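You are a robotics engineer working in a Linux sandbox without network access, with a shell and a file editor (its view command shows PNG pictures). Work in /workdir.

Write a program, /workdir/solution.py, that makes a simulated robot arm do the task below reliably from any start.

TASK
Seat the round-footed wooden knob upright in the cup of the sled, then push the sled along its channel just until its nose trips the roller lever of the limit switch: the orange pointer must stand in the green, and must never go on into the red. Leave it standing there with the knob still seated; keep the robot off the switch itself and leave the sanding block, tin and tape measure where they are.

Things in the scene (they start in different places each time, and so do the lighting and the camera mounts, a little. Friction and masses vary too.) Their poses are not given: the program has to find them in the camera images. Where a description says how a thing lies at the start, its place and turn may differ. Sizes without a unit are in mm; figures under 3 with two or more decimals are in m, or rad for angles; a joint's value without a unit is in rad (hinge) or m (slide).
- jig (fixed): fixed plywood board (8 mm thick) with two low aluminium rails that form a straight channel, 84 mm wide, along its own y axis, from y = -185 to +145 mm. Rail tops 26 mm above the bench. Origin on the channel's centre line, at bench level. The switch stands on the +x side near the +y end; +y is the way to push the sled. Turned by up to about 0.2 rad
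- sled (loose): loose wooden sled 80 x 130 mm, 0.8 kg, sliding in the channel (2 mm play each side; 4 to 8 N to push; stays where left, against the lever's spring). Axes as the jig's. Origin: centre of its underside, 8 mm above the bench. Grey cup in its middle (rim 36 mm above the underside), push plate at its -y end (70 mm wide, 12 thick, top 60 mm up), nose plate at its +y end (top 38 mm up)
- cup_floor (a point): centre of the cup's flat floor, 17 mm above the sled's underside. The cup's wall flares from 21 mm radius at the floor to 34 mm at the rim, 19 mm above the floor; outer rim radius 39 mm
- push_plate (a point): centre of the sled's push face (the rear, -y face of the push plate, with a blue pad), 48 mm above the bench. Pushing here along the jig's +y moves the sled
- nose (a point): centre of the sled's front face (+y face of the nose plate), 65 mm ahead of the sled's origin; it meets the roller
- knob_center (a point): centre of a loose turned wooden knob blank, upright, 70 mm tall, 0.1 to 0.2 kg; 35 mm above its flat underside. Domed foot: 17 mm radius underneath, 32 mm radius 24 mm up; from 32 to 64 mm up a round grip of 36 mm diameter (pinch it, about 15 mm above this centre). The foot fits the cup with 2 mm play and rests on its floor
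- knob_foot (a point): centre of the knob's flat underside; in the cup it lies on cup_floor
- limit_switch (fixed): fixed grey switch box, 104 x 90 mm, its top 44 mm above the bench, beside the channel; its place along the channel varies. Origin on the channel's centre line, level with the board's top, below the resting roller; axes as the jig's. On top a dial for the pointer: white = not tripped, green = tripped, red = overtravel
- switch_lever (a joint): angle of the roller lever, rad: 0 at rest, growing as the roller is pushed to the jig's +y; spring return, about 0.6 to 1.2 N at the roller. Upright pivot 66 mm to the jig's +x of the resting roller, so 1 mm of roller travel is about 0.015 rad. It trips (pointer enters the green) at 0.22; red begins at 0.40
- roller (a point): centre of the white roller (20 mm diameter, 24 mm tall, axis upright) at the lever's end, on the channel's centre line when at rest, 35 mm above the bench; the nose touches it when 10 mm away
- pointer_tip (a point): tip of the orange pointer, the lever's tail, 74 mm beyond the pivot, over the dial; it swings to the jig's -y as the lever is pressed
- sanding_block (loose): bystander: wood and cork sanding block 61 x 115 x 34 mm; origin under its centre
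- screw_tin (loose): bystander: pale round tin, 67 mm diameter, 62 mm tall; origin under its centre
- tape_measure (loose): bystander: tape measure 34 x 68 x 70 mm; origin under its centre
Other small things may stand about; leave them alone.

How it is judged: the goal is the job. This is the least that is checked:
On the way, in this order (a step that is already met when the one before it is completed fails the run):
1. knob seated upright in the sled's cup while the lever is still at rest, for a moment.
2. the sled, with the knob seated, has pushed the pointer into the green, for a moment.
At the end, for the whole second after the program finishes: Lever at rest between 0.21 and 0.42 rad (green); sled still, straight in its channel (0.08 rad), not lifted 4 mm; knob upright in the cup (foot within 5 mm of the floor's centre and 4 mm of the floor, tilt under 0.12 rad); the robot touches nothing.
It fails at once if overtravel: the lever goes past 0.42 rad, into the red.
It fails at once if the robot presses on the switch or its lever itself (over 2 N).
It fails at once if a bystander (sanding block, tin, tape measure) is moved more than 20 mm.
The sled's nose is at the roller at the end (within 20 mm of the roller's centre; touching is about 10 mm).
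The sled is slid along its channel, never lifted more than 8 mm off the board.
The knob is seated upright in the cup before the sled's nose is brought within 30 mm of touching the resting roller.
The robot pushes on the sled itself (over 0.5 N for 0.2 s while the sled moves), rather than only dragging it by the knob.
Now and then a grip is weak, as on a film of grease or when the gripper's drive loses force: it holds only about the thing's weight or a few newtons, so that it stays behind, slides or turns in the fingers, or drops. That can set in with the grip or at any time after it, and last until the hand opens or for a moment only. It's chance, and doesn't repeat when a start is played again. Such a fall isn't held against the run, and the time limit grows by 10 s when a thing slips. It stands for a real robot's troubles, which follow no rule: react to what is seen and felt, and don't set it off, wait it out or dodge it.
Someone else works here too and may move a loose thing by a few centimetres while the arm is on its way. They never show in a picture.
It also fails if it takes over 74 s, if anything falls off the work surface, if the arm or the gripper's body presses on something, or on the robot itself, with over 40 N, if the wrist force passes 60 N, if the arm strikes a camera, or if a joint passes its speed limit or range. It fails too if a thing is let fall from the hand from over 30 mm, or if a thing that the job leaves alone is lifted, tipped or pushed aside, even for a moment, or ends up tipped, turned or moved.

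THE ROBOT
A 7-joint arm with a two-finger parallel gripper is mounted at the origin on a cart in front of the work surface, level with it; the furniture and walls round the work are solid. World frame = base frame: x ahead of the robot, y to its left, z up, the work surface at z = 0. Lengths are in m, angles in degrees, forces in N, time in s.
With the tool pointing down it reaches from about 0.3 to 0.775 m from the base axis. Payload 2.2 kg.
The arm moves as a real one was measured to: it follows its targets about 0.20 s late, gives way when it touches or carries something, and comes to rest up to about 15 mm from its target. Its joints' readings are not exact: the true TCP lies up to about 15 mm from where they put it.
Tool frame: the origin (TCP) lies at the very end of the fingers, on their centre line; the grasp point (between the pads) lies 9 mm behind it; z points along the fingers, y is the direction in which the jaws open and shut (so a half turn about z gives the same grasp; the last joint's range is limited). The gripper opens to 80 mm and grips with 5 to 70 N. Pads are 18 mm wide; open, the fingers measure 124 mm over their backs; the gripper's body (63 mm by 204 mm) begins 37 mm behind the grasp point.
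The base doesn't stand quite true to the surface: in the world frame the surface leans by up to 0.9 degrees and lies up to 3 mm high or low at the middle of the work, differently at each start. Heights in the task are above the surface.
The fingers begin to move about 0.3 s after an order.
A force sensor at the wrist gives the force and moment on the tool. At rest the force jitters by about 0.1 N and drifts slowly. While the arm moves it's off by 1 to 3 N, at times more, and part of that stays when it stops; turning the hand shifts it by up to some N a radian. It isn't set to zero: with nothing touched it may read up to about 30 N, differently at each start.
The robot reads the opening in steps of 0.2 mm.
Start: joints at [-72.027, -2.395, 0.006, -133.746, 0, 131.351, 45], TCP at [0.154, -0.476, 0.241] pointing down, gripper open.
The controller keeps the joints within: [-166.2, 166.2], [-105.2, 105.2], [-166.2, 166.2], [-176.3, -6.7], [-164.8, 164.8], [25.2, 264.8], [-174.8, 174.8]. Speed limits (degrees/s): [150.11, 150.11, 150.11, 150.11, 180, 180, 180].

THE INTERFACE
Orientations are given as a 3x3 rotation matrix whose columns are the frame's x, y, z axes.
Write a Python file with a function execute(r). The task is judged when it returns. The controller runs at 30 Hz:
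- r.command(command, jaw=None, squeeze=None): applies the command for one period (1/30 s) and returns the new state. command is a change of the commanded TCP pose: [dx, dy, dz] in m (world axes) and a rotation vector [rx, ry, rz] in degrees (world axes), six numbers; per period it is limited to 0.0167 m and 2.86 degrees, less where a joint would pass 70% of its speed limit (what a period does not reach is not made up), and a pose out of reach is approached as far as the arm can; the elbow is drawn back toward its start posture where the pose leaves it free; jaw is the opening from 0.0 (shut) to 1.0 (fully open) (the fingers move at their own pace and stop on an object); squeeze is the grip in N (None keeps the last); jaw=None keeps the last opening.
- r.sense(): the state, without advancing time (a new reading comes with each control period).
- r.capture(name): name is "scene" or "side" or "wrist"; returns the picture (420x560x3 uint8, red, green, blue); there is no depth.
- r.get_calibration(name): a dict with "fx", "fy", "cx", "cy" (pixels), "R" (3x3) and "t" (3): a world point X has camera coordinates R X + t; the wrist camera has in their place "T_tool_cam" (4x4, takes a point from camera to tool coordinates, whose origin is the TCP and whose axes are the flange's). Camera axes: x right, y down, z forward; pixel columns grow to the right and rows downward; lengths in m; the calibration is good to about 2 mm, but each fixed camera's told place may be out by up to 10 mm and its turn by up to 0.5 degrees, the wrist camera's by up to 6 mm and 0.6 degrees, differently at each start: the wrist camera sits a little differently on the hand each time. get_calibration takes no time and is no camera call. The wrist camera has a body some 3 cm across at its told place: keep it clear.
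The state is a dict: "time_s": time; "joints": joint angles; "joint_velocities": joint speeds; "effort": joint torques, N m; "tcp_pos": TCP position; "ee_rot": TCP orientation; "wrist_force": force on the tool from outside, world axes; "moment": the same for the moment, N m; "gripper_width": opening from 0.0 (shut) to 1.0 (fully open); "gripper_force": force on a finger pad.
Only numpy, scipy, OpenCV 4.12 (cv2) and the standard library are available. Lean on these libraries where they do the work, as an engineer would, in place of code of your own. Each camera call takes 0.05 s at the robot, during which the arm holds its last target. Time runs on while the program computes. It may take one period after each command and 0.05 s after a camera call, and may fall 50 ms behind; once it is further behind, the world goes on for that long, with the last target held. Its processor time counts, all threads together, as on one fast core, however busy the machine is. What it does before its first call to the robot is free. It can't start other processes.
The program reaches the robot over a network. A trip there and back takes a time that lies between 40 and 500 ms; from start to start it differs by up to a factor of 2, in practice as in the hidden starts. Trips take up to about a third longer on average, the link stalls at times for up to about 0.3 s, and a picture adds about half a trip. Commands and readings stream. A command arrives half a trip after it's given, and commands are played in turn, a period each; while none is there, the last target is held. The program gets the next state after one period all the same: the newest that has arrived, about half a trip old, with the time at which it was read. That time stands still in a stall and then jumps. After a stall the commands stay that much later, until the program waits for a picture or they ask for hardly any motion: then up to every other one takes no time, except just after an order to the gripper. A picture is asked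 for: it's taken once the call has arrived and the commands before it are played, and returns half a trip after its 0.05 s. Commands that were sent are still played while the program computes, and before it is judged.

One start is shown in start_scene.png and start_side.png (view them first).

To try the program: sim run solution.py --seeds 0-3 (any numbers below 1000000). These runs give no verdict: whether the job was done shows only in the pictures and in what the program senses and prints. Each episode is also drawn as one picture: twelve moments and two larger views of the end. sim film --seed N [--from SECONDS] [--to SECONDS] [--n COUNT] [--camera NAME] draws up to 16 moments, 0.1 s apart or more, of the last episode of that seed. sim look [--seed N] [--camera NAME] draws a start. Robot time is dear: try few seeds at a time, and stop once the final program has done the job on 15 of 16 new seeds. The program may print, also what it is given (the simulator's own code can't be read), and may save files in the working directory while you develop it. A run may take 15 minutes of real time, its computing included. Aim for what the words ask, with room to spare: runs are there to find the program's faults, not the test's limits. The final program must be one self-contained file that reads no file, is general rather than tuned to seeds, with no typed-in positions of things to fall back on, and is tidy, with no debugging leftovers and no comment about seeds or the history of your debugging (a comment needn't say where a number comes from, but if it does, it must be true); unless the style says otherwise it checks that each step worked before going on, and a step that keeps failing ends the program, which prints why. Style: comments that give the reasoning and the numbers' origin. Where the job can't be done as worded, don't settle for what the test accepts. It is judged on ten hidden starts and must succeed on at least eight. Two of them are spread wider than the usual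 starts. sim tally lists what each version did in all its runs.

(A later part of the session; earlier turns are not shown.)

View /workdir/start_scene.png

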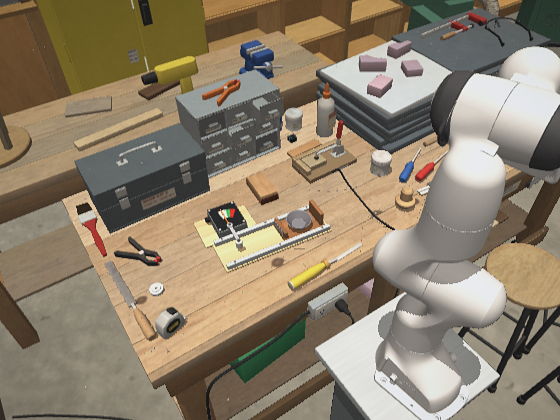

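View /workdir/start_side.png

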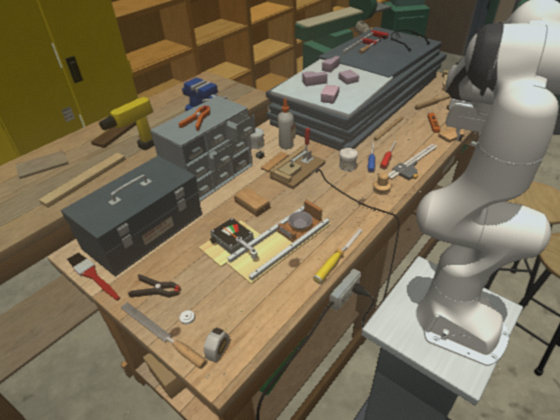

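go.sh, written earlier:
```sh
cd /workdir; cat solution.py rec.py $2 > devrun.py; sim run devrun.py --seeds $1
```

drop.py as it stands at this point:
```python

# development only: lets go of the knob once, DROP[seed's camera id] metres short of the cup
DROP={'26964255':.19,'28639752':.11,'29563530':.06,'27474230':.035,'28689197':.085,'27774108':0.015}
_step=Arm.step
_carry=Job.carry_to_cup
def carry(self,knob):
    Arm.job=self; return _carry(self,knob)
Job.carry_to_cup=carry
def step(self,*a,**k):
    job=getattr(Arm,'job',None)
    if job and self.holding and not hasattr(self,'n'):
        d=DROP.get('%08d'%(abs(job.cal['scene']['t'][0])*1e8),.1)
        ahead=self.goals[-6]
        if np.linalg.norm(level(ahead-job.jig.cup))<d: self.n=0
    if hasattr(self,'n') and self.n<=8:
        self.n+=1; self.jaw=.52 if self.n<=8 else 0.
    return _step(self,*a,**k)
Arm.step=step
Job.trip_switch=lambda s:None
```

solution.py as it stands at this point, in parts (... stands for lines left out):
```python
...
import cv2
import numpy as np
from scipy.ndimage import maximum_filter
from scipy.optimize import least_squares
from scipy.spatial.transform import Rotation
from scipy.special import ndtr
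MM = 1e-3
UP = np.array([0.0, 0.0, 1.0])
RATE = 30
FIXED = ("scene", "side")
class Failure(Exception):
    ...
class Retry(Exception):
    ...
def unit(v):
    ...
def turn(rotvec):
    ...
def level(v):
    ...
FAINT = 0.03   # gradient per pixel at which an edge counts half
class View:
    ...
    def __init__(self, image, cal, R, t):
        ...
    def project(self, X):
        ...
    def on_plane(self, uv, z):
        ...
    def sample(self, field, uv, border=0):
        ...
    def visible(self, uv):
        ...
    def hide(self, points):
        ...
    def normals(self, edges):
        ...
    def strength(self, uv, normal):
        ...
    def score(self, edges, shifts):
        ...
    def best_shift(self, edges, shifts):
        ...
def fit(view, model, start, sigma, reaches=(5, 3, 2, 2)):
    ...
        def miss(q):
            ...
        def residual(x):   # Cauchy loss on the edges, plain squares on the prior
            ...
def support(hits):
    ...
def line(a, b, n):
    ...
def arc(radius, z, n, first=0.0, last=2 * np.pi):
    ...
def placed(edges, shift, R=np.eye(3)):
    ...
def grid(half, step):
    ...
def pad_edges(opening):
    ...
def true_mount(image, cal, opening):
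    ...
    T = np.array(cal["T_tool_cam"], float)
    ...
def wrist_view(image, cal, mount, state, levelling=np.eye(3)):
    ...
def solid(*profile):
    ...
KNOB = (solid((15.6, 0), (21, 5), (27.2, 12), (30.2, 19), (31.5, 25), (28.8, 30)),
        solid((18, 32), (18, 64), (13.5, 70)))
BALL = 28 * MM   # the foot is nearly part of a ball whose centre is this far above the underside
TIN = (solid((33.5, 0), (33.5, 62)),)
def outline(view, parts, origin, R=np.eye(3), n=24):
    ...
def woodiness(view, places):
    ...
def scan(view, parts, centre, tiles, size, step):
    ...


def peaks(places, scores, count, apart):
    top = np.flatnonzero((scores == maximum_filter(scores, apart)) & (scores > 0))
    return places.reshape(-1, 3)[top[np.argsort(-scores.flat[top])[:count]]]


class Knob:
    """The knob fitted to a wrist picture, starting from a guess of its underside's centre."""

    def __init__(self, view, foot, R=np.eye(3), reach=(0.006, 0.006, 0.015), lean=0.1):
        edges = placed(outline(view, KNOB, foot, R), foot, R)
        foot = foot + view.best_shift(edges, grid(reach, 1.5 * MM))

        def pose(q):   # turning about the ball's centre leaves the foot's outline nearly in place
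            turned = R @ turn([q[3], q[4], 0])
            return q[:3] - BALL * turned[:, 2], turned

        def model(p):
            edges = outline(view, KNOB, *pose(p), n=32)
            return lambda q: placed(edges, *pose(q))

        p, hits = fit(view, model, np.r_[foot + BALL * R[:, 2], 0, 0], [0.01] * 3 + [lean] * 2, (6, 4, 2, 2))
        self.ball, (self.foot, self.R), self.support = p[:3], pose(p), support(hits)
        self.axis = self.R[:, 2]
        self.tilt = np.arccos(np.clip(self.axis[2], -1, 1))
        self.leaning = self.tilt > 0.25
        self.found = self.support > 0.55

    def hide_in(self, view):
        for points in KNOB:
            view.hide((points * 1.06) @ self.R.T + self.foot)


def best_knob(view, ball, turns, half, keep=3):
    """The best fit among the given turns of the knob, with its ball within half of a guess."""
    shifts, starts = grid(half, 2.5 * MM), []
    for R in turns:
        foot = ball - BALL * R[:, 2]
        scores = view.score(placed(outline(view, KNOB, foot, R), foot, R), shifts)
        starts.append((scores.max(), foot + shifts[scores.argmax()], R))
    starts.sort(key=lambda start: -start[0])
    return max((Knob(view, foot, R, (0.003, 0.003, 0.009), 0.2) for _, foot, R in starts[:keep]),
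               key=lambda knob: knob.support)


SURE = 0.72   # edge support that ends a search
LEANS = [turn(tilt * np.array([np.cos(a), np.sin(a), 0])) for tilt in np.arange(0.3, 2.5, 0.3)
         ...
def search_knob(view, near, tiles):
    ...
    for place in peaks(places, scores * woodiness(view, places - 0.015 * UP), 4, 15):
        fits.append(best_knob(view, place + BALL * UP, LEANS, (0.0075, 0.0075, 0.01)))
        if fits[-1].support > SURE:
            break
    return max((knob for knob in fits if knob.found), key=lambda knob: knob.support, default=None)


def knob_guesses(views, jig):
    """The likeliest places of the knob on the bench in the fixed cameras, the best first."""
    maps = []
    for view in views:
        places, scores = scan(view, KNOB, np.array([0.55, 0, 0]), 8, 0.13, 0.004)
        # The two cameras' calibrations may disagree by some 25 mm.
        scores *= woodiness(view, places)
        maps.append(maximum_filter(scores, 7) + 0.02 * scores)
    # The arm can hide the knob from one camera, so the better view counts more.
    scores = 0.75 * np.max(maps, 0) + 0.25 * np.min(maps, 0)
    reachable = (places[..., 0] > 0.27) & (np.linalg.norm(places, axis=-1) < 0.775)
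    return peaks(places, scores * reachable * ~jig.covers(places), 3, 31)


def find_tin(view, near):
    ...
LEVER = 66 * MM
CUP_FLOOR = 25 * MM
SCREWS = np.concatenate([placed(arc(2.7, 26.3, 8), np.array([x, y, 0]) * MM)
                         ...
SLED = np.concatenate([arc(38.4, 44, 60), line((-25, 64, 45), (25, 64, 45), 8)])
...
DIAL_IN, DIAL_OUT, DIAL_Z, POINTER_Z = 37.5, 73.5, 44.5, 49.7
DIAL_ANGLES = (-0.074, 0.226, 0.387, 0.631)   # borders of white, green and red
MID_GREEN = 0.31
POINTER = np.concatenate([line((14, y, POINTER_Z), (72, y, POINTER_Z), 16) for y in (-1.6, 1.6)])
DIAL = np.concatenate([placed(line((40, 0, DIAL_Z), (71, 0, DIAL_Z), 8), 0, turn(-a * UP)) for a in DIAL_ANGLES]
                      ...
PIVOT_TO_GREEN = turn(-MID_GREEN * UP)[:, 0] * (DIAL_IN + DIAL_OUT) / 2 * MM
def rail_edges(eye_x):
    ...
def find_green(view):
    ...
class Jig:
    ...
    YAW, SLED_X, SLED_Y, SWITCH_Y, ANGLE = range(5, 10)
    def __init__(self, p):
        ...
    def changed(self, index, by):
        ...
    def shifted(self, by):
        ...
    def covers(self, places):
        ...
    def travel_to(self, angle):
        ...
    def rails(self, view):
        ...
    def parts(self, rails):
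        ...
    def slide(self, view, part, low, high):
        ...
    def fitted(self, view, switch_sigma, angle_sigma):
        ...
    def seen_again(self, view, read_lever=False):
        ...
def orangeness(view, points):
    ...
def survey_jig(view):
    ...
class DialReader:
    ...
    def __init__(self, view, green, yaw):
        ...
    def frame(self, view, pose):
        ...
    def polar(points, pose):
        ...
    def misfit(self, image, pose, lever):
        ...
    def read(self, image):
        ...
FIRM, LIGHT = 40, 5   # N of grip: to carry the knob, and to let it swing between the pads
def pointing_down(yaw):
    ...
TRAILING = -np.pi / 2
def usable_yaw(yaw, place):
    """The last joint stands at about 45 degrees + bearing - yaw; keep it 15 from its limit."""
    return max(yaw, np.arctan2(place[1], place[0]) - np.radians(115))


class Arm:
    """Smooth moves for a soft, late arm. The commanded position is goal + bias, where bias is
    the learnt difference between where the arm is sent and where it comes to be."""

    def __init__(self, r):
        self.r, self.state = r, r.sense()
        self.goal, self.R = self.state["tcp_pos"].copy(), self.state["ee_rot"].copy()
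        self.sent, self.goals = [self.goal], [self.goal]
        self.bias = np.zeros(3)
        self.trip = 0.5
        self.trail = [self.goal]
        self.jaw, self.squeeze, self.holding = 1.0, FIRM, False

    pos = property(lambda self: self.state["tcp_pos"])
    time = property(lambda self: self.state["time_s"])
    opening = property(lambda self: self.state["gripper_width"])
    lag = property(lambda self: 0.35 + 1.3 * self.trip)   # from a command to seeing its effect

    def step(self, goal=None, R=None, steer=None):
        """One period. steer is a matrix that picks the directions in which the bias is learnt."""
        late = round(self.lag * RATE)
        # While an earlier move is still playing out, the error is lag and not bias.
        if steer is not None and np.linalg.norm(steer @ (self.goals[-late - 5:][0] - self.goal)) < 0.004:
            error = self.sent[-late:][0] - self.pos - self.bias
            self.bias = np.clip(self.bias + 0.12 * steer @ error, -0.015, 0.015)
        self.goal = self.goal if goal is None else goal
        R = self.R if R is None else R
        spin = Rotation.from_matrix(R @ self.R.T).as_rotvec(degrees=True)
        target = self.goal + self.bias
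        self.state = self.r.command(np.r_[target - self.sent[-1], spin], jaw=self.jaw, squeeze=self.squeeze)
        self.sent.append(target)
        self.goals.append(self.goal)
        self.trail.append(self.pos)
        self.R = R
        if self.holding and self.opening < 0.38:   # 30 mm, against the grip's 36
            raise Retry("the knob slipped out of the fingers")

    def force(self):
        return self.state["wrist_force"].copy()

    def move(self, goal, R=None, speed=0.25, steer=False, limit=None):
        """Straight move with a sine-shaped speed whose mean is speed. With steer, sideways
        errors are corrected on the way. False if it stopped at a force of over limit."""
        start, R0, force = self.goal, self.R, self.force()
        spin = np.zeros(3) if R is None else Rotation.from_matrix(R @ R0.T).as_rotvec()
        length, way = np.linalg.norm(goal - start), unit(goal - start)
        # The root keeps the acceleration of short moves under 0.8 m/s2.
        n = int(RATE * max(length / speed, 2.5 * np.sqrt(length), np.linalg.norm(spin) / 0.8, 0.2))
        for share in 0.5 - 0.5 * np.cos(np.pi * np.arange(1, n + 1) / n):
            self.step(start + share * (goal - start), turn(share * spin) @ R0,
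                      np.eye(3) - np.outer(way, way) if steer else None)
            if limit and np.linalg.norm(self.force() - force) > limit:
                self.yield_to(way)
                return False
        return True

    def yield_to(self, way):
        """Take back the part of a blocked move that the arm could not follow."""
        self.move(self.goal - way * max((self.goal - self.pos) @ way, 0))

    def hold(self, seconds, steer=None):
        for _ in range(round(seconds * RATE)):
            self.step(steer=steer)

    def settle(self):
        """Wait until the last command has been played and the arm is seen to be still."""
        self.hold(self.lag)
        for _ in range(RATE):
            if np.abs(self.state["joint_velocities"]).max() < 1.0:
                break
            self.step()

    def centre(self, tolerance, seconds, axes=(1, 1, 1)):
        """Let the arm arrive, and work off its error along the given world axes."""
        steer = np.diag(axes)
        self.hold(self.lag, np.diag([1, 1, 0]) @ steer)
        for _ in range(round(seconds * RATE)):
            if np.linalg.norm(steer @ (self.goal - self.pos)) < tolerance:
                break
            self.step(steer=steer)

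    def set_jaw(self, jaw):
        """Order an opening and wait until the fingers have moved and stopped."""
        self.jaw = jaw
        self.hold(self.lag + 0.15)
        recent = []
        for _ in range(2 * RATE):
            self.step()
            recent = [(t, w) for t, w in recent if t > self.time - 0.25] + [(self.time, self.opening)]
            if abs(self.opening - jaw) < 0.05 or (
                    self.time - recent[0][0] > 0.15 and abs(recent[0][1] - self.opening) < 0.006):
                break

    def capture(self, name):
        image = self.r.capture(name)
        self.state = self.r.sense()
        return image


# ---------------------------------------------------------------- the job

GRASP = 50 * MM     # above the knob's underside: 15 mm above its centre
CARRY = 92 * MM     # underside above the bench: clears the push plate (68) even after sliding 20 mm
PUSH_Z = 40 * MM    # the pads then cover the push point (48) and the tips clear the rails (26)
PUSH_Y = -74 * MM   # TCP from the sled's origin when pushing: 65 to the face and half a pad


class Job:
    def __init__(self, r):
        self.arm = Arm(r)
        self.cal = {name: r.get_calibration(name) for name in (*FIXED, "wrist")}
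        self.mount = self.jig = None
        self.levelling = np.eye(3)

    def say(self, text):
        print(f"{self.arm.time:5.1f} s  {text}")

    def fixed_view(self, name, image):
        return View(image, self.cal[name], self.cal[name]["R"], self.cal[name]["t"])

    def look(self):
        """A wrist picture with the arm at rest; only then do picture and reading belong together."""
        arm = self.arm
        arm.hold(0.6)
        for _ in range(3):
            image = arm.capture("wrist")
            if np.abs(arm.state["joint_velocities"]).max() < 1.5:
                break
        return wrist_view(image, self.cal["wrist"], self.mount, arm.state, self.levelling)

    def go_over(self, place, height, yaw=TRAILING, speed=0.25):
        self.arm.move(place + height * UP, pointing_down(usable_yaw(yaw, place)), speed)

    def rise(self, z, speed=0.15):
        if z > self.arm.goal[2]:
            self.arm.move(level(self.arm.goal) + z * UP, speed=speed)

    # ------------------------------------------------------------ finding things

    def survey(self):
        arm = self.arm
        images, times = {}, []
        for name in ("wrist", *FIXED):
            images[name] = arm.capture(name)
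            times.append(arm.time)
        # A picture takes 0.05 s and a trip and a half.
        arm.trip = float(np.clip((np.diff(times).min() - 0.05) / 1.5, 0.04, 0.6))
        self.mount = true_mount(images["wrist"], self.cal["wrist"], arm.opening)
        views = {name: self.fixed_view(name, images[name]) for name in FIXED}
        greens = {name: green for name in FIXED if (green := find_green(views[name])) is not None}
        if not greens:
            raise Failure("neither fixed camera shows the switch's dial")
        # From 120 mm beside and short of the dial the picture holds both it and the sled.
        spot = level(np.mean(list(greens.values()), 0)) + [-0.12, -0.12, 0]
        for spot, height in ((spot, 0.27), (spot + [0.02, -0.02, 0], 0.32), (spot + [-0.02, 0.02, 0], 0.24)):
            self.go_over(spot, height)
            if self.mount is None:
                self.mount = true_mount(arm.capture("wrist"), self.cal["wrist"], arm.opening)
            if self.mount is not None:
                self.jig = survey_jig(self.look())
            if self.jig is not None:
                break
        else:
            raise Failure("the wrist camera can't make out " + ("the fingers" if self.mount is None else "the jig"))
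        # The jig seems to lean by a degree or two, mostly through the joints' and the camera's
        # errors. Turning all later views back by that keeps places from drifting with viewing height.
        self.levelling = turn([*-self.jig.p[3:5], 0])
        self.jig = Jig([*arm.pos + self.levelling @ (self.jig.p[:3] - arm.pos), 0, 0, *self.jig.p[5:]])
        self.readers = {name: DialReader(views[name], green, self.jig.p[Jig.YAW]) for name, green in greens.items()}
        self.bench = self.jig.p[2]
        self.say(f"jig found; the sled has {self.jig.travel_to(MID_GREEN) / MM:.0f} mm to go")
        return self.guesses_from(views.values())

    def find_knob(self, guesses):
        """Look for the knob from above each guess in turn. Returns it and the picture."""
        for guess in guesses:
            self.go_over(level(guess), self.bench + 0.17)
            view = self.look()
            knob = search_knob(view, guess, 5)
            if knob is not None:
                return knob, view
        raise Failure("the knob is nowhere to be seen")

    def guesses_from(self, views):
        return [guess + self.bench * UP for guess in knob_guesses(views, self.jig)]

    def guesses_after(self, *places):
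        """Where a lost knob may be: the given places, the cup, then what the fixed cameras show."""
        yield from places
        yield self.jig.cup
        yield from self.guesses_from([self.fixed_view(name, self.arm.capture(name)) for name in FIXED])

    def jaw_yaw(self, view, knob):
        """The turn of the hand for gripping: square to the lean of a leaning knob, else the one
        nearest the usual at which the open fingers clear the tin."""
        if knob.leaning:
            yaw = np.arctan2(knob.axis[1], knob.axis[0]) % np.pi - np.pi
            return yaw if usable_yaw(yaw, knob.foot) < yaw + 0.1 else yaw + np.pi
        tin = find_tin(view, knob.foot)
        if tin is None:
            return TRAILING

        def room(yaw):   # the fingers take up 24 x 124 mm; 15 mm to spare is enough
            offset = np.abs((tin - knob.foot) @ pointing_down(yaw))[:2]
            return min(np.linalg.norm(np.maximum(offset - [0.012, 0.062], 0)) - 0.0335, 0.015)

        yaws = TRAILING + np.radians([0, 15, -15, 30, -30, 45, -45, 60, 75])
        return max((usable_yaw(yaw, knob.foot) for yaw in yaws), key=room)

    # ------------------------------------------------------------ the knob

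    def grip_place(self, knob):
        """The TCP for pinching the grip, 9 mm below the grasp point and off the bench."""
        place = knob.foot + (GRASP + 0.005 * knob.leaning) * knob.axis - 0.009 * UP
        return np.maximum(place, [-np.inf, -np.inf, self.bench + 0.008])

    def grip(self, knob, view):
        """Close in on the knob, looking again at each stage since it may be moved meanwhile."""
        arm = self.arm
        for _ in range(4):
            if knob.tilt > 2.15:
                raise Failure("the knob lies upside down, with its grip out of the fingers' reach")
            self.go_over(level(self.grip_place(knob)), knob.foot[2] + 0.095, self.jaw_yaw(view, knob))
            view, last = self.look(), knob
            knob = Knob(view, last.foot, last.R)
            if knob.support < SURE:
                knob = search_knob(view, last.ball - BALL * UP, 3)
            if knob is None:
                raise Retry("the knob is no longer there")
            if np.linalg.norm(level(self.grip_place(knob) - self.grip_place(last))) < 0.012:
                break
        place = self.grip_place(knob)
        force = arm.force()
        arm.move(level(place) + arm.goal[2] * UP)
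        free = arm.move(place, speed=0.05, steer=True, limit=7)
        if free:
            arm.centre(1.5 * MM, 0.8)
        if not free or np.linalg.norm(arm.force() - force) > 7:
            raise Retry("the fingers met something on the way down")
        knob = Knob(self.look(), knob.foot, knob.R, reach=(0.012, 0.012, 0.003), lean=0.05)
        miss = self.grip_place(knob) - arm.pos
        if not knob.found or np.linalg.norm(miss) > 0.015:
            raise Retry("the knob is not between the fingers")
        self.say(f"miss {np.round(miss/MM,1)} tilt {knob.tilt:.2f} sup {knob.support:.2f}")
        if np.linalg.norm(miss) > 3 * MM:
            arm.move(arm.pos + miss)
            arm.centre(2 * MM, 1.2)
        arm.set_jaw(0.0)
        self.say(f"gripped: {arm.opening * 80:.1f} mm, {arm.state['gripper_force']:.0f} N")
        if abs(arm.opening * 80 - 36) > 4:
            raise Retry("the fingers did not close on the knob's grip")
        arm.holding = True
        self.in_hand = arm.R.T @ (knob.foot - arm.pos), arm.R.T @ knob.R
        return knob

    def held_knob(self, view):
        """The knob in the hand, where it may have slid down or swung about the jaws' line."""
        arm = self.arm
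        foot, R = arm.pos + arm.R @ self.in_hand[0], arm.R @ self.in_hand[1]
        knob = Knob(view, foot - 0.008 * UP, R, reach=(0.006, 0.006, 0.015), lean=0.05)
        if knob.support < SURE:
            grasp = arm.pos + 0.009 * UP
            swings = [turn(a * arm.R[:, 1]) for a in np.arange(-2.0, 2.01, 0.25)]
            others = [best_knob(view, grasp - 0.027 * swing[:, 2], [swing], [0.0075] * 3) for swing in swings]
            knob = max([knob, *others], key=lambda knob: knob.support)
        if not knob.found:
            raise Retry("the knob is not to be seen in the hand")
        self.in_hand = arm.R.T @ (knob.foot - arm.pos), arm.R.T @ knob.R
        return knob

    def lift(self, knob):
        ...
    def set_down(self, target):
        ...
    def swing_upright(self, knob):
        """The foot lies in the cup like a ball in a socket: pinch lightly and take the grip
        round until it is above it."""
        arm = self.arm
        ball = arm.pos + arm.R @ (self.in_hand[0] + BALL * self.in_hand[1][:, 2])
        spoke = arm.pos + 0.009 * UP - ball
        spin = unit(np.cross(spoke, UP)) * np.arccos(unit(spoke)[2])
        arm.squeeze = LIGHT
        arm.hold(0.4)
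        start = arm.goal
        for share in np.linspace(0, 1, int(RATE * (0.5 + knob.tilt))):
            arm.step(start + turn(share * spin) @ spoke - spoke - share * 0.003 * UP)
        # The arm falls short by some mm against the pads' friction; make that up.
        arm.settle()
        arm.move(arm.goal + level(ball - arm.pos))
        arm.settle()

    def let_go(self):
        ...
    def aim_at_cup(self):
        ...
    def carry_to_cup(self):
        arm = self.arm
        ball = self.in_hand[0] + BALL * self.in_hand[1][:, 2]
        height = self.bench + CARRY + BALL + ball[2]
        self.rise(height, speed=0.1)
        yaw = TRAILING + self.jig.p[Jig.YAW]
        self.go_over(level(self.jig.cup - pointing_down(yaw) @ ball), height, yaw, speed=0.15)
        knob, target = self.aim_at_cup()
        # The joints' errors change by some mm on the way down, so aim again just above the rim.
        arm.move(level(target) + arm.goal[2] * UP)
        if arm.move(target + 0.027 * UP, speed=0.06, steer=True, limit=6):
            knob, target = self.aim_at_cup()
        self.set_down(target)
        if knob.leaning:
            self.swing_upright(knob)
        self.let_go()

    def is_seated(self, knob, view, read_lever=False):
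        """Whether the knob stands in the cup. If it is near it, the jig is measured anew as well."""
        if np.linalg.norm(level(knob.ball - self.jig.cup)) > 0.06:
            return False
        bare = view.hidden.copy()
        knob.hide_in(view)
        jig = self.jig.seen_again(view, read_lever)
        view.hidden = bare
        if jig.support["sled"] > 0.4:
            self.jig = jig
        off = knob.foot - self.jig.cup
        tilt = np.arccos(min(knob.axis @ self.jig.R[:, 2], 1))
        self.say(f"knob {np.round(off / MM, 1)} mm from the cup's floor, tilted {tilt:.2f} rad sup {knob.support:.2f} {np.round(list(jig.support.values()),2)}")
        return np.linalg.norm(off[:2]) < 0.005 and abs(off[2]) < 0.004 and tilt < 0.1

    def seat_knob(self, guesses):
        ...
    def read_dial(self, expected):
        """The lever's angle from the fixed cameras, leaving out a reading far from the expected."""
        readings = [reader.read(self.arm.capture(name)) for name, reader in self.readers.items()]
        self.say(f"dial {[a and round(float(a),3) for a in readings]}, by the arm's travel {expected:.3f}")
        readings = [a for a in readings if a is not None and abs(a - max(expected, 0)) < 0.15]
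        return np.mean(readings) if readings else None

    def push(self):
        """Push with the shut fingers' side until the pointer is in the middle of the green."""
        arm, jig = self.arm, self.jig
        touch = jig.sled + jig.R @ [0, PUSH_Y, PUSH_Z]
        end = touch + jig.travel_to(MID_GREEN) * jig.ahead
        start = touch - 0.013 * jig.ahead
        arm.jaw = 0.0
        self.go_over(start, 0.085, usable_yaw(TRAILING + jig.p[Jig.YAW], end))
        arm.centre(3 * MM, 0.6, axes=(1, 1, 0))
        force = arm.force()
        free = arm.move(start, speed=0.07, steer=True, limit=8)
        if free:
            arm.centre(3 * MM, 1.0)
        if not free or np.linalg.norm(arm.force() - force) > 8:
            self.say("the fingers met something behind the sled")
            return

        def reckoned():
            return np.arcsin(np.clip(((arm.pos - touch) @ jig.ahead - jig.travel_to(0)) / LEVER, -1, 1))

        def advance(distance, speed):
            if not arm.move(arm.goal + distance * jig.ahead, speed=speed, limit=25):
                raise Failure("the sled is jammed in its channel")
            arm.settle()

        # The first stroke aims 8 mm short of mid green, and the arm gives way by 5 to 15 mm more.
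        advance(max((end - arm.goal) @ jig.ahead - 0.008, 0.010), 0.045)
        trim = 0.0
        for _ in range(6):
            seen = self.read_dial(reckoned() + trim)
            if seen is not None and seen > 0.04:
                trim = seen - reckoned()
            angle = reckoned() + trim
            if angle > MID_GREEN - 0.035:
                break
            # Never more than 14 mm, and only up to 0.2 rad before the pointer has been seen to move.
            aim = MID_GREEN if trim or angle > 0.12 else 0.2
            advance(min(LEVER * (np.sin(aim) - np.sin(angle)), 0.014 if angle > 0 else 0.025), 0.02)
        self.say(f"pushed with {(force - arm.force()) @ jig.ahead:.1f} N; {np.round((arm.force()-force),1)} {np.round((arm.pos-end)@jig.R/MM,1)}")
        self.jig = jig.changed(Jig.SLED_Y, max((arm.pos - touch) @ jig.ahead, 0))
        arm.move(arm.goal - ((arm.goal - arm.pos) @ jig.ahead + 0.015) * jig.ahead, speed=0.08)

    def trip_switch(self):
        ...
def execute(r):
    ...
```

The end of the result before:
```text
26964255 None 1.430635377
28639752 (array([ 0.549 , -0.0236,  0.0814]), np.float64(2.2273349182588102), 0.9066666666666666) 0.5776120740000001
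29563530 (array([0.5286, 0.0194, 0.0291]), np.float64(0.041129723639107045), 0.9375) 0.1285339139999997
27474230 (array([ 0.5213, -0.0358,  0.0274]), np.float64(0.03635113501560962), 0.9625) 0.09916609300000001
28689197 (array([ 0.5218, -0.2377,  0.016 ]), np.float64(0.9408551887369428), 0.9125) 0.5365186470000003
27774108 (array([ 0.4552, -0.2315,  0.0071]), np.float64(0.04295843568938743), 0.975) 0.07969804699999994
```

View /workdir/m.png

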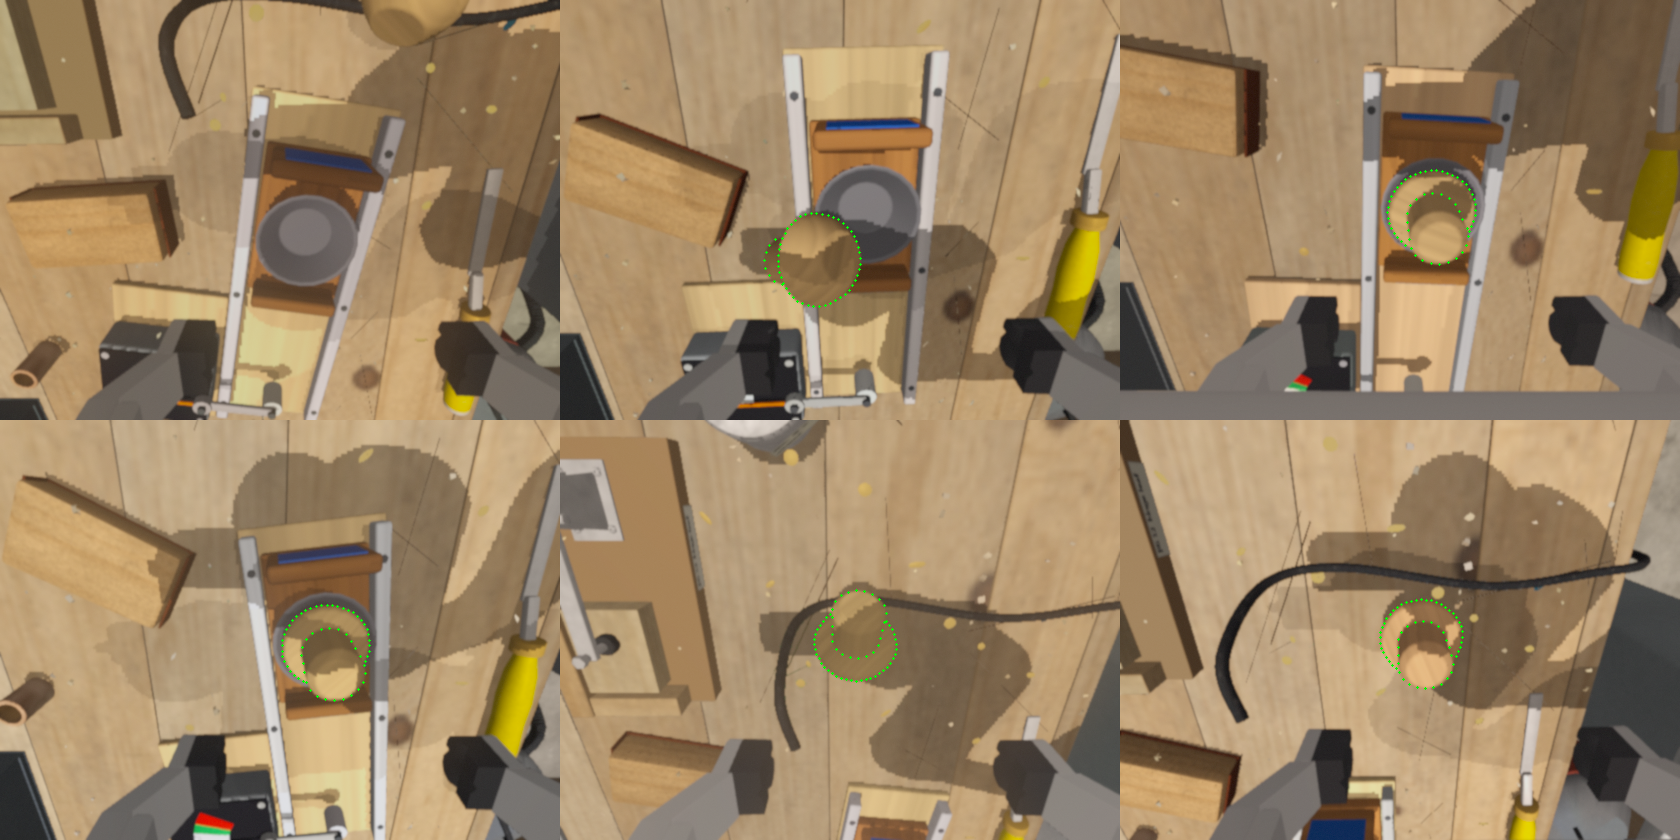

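```bash
cd /workdir; python3 - <<'E'
import re
s=open('solution.py').read()
def rep(a,b):
    global s
    assert s.count(a)==1,(s.count(a),a)
    s=s.replace(a,b)
def between(a,b,new):
    global s
    i=s.index(a);j=s.index(b,i);s=s[:i]+new+s[j:]
s=re.sub(r'\bKnob\((view|self\.look)',r'fit_knob(\1',s)
between("class Knob:","def best_knob",'''class Knob:
    """A pose of the knob: its underside's centre, its turn, and the edge support it had."""

    def __init__(self, foot, R, edge_support=0.0):
        self.foot, self.R, self.support = foot, R, edge_support
        self.axis = R[:, 2]
        self.ball = foot + BALL * self.axis
        self.tilt = np.arccos(np.clip(self.axis[2], -1, 1))
        self.leaning = self.tilt > 0.25
        self.found = edge_support > 0.55

    def hide_in(self, view):
        for points in KNOB:
            view.hide((points * 1.06) @ self.R.T + self.foot)


def fit_knob(view, foot, R=np.eye(3), reach=(0.006, 0.006, 0.015), lean=0.1):
    """The knob fitted to a wrist picture, within reach (m) and about lean (rad) of a guess."""
    edges = placed(outline(view, KNOB, foot, R), foot, R)
    foot = foot + view.best_shift(edges, grid(reach, 1.5 * MM))

    def pose(q):   # turning about the ball's centre leaves the foot's outline nearly in place
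        turned = R @ turn([q[3], q[4], 0])
        return q[:3] - BALL * turned[:, 2], turned

    def model(p):
        edges = outline(view, KNOB, *pose(p), n=32)
        return lambda q: placed(edges, *pose(q))

    p, hits = fit(view, model, np.r_[foot + BALL * R[:, 2], 0, 0], [0.01] * 3 + [lean] * 2, (6, 4, 2, 2))
    return Knob(*pose(p), support(hits))


''')
rep('''def knob_guesses(views''','''def follow_knob(view, last):
    """The knob at or within some 70 mm of where it last was; or None."""
    knob = fit_knob(view, last.foot, last.R, reach=(0.009, 0.009, 0.012))
    return knob if knob.support > SURE else search_knob(view, last.ball - BALL * UP, 3)


def knob_guesses(views''')
rep('''            knob = fit_knob(view, last.foot, last.R)
            if knob.support < SURE:
                knob = search_knob(view, last.ball - BALL * UP, 3)
''','''            knob = follow_knob(view, last)
''')
rep('''        place = knob.foot + (GRASP + 0.005 * knob.leaning) * knob.axis - 0.009 * UP
''','''        # The further it leans, the further from its foot the fingers must come down.
        place = knob.foot + (GRASP + 0.004 * knob.tilt * knob.leaning) * knob.axis - 0.009 * UP
''')
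rep("knob.tilt > 2.15","knob.tilt > 2.25")
between("    def held_knob(self","    def lift(",'''    def felt_knob(self):
        """The held knob's pose, if it has not moved in the hand since it was last seen."""
        arm = self.arm
        return Knob(arm.pos + arm.R @ self.in_hand.foot, arm.R @ self.in_hand.R)

    def note_in_hand(self, knob):
        arm = self.arm
        self.in_hand = Knob(arm.R.T @ (knob.foot - arm.pos), arm.R.T @ knob.R)

    def held_knob(self, view):
        """The knob in the hand, where it may have slid down or swung about the jaws' line."""
        arm, last = self.arm, self.felt_knob()
        knob = fit_knob(view, last.foot - 0.008 * UP, last.R, lean=0.05)
        if knob.support < SURE:
            grasp = arm.pos + 0.009 * UP
            swings = [turn(a * arm.R[:, 1]) for a in np.arange(-2.0, 2.01, 0.25)]
            others = [best_knob(view, grasp - 0.027 * swing[:, 2], [swing], [0.0075] * 3) for swing in swings]
            knob = max([knob, *others], key=lambda knob: knob.support)
        if not knob.found:
            # If it has just fallen the fingers will close and say so. If not, it is still held.
            arm.hold(0.6)
            return last
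        self.note_in_hand(knob)
        return knob

''')
rep("""        self.in_hand = arm.R.T @ (knob.foot - arm.pos), arm.R.T @ knob.R
        return knob

    def felt""","""        self.note_in_hand(knob)
        return knob

    def felt""")
rep("        ball = arm.pos + arm.R @ (self.in_hand[0] + BALL * self.in_hand[1][:, 2])\n","        ball = self.felt_knob().ball\n")
rep("        ball = self.in_hand[0] + BALL * self.in_hand[1][:, 2]\n","        ball = self.in_hand.ball\n")
rep("self.mount = self.jig = None\n","self.mount = self.jig = self.readers = self.bench = self.in_hand = None\n        self.bumps = 0\n")
between("        tin = find_tin(view, knob.foot)","    # ------------------------------------------------------------ the knob",'''        # After a bump, start from another turn.
        usual = TRAILING + np.radians((0, 45, -30, 80)[self.bumps % 4])
        tin = find_tin(view, knob.foot)
        if tin is None:
            return usual

        def room(yaw):   # the fingers take up 24 x 124 mm; 15 mm to spare is enough
            offset = np.abs((tin - knob.foot) @ pointing_down(yaw))[:2]
            return min(np.linalg.norm(np.maximum(offset - [0.012, 0.062], 0)) - 0.0335, 0.015)

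        yaws = usual + np.radians([0, 15, -15, 30, -30, 45, -45, 60, 75])
        return max((usable_yaw(yaw, knob.foot) for yaw in yaws), key=room)

''')
rep("""            raise Retry("the fingers met something on the way down")""","""            self.bumps += 1
            raise Retry("the fingers met something on the way down")""")
rep("""        if jig.support["sled"] > 0.4:
""","""        if jig.support["sled"] > 0.4 and (jig.support["pointer"] > 0.4 or not read_lever):
""")
rep("""        readings = [a for a in readings if a is not None and abs(a - max(expected, 0)) < 0.15]
""","""        readings = [a for a in readings if a is not None]
        if len(readings) < 2 or np.ptp(readings) > 0.04:
            readings = [a for a in readings if abs(a - max(expected, 0)) < 0.12]
""")
rep("leaving out a reading far from the expected.","""or None. A reading counts if the other
        camera or the arm's travel bears it out.""")
rep("""        self.jig = jig.changed(Jig.SLED_Y, max((arm.pos - touch) @ jig.ahead, 0))
""","""        angle = reckoned() + trim
        self.jig = jig.changed(Jig.SLED_Y, jig.travel_to(angle)).changed(Jig.ANGLE, angle - jig.p[Jig.ANGLE])
""")
rep("""            seated = self.is_seated(fit_knob(view, self.jig.cup, reach=(0.012, 0.012, 0.009)), view, read_lever=True)
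""","""            knob = follow_knob(view, Knob(self.jig.cup, np.eye(3)))
            seated = knob is not None and self.is_seated(knob, view, read_lever=True)
""")
open('solution.py','w').write(s)
d=open('drop.py').read().replace("def carry(self,knob):","def carry(self):").replace("_carry(self,knob)","_carry(self)").replace("Job.trip_switch=lambda s:None","")
open('drop.py','w').write(d)
E
cat > tip.py <<'E'

# development only: first lays the knob down leaning or lying, then lets the program recover
_lift=Job.lift
def lift(self,knob):
    if hasattr(self,'tipped'): return _lift(self,knob)
    self.tipped=1; arm=self.arm; R0=arm.R; p0=arm.goal
    a={'28126422':1.35}.get('%08d'%(abs(self.cal['scene']['t'][0])*1e8),1.0)
    self.rise(.12); arm.move(arm.goal,turn(a*R0[:,1])@R0)
    arm.move(level(p0)+(self.bench+.075)*UP); arm.settle(); self.let_go(); arm.move(level(p0)+.15*UP,R0)
    raise Retry('tipped on purpose')
Job.lift=lift
E
bash go.sh 100-101 drop.py | grep -v drawn;bash go.sh 104 drop.py | grep -v drawn; bash go.sh 105-106 tip.py | grep -v drawn
```

```text
seed 100: ran (69.4 s, 17.47 s of it while the program computed)
  peaks (forces smoothed over 0.04 s; joint_speed as a share of its limit): {'wrist_N': 2.59, 'joint_speed': 0.43}
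  printed:
      3.9 s  jig found; the sled has 128 mm to go
     11.0 s  miss [-0.8  1.1 -0.7] tilt 0.03 sup 1.00
     12.1 s  gripped: 35.2 mm, 40 N
     13.2 s  lifted 15.3 slid 0.1 F 40.0
     15.6 s  the knob slipped out of the fingers
     24.1 s  the knob is no longer there
     46.4 s  the knob is no longer there
     67.0 s  gave up: the knob is nowhere to be seen
    rec 26964255
seed 101: ran (21.87 s, 1.3 s of it while the program computed)
  peaks (forces smoothed over 0.04 s; joint_speed as a share of its limit): {'wrist_N': 2.59, 'joint_speed': 0.33}
  printed:
      4.6 s  jig found; the sled has 125 mm to go
     12.4 s  miss [1.8 1.5 0.2] tilt 0.03 sup 0.91
     13.5 s  gripped: 35.2 mm, 40 N
     14.7 s  lifted 14.8 slid 0.0 F 39.8
     17.5 s  the knob slipped out of the fingers
     20.1 s  knob [28.6  9.9 53.6] mm from the cup's floor, tilted 2.35 rad sup 0.74 [0.8 1.  0.9 0.  0. ]
     20.1 s  gave up: the knob lies upside down, with its grip out of the fingers' reach
    rec 28639752
2 run
seed 104: stopped at 84.00 s: out of time (84.0 s, 5.0 s of it while the program computed)
  peaks (forces smoothed over 0.04 s; joint_speed as a share of its limit): {'wrist_N': 8.89, 'joint_speed': 0.35}
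  printed:
      4.4 s  jig found; the sled has 121 mm to go
     11.3 s  miss [-0.6  2.5 -0.8] tilt 0.05 sup 0.91
     12.5 s  gripped: 35.0 mm, 40 N
     13.6 s  lifted 16.0 slid -0.0 F 40.0
     16.8 s  the knob slipped out of the fingers
     19.6 s  knob [  7.5 -17.5  15.9] mm from the cup's floor, tilted 1.02 rad sup 0.82 [0.88 1.   0.98 0.   0.  ]
     25.1 s  miss [-0.6  2.4  0.1] tilt 0.99 sup 0.80
     26.2 s  gripped: 35.2 mm, 40 N
     27.4 s  lifted 15.4 slid 0.4 F 39.7
     29.4 s  over the cup; in hand [ 3.2 43.2 19.8] tilt 1.03 sup 0.72 moved [ 0.2  3.  -0.1] 0.93
     31.6 s  over the cup; in hand [ 3.1 43.1 19.9] tilt 1.02 sup 0.68 moved [0.2 0.9 0.2] 0.90
     34.7 s  set down: 5.3 N, [ 0.9  1.4 -0.8] mm from the aim
     40.7 s  knob [ -0.2 -28.5  17.9] mm from the cup's floor, tilted 1.07 rad sup 0.83 [0.86 0.88 0.94 0.   0.  ]
     45.2 s  miss [0.2 0.6 1. ] tilt 1.02 sup 0.72
     46.4 s  gripped: 35.2 mm, 15 N
     47.5 s  lifted 15.0 slid 1.8 F 40.0
     49.6 s  over the cup; in hand [ 4.6 44.7 21.5] tilt 1.01 sup 0.74 moved [ 0.2  1.2 -0.3] 0.87
     51.6 s  over the cup; in hand [ 4.9 44.8 20.8] tilt 1.01 sup 0.73 moved [-0.3  0.9 -0. ] 0.87
     54.0 s  set down: 3.5 N, [ 0.4  0.3 -0.8] mm from the aim
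     60.0 s  knob [ -0.9 -26.4  17.2] mm from the cup's floor, tilted 1.04 rad sup 0.84 [0.89 1.   0.9  0.   0.  ]
     64.9 s  miss [-0.5  1.4 -1. ] tilt 1.02 sup 0.67
     66.0 s  gripped: 35.0 mm, 40 N
     67.2 s  lifted 15.5 slid 0.4 F 40.0
     69.1 s  over the cup; in hand [ 4.7 44.1 21.5] tilt 1.01 sup 0.71 moved [0.5 1.1 0.7] 0.87
     71.1 s  over the cup; in hand [ 5.5 43.9 20.9] tilt 1.00 sup 0.72 moved [-0.6  1.1 -0.9] 0.83
     74.1 s  set down: 5.1 N, [ 0.4  0.2 -0.7] mm from the aim
     80.1 s  knob [ -1.  -27.4  17.3] mm from the cup's floor, tilted 1.05 rad sup 0.84 [0.86 1.   0.94 0.   0.  ]
1 run
seed 105: ran (80.63 s, 8.91 s of it while the program computed)
  peaks (forces smoothed over 0.04 s; joint_speed as a share of its limit): {'wrist_N': 5.06, 'joint_speed': 0.69}; upsets: ['knob was moved 29 mm at 6.4 s']
  printed:
      4.6 s  jig found; the sled has 138 mm to go
     11.9 s  miss [ 0.3  1.9 -1. ] tilt 0.04 sup 0.97
     13.0 s  gripped: 35.0 mm, 40 N
     18.1 s  tipped on purpose
     26.4 s  miss [-0.4  1.   6.8] tilt 1.25 sup 0.86
     29.4 s  gripped: 35.0 mm, 40 N
     30.6 s  lifted 23.0 slid -0.1 F 40.0
     34.5 s  over the cup; in hand [ 0.3 51.8  7.7] tilt 1.24 sup 0.73 moved [-0.4  2.4 -1.1] 0.83
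     36.2 s  over the cup; in hand [ 0.2 52.   7.3] tilt 1.25 sup 0.82 moved [0.5 0.4 0.1] 0.79
     38.8 s  set down: 3.2 N, [0.9 0.3 0.7] mm from the aim
     48.5 s  knob [  2.3 -24.7  23.3] mm from the cup's floor, tilted 1.28 rad sup 0.87 [0.7  0.62 0.79 0.   0.  ]
     54.6 s  miss [2.  0.5 0. ] tilt 1.24 sup 0.69
     55.8 s  gripped: 35.2 mm, 39 N
     57.0 s  lifted 14.1 slid 0.4 F 39.4
     58.5 s  over the cup; in hand [-2.6 51.8  9.7] tilt 1.24 sup 0.75 moved [4.5 3.8 0.8] 0.92
     60.2 s  over the cup; in hand [-2.5 52.1  9.4] tilt 1.23 sup 0.73 moved [0.9 0.9 0.5] 0.88
     62.3 s  set down: 4.2 N, [-0.7  0.5  0.3] mm from the aim
     78.0 s  gave up: the knob is nowhere to be seen
    rec 27774108
seed 106: ran (58.64 s, 6.58 s of it while the program computed)
  peaks (forces smoothed over 0.04 s; joint_speed as a share of its limit): {'wrist_N': 5.65, 'joint_speed': 0.71}
  printed:
      4.8 s  jig found; the sled has 131 mm to go
     12.3 s  miss [ 1.4  1.3 -0.1] tilt 0.03 sup 0.98
     13.6 s  gripped: 35.2 mm, 40 N
     19.6 s  tipped on purpose
     25.0 s  the knob is no longer there
     36.3 s  miss [-3.7  3.   9.6] tilt 0.93 sup 0.72
     39.4 s  gripped: 35.2 mm, 40 N
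     40.7 s  lifted 21.0 slid 2.0 F 40.0
     45.2 s  over the cup; in hand [ 1.4 44.7 15.9] tilt 0.93 sup 0.64 moved [-0.9  2.4 -3.1] 0.87
     47.3 s  over the cup; in hand [ 1.4 44.2 16.8] tilt 0.91 sup 0.65 moved [0.7 1.5 0. ] 0.86
     49.8 s  set down: 3.7 N, [0.9 0.4 1.1] mm from the aim
     56.0 s  knob [  6.1 -32.6  61.3] mm from the cup's floor, tilted 2.29 rad sup 0.62 [0.95 0.85 1.   0.91 0.  ]
     56.0 s  gave up: the knob lies upside down, with its grip out of the fingers' reach
    rec 28126422
2 run
```

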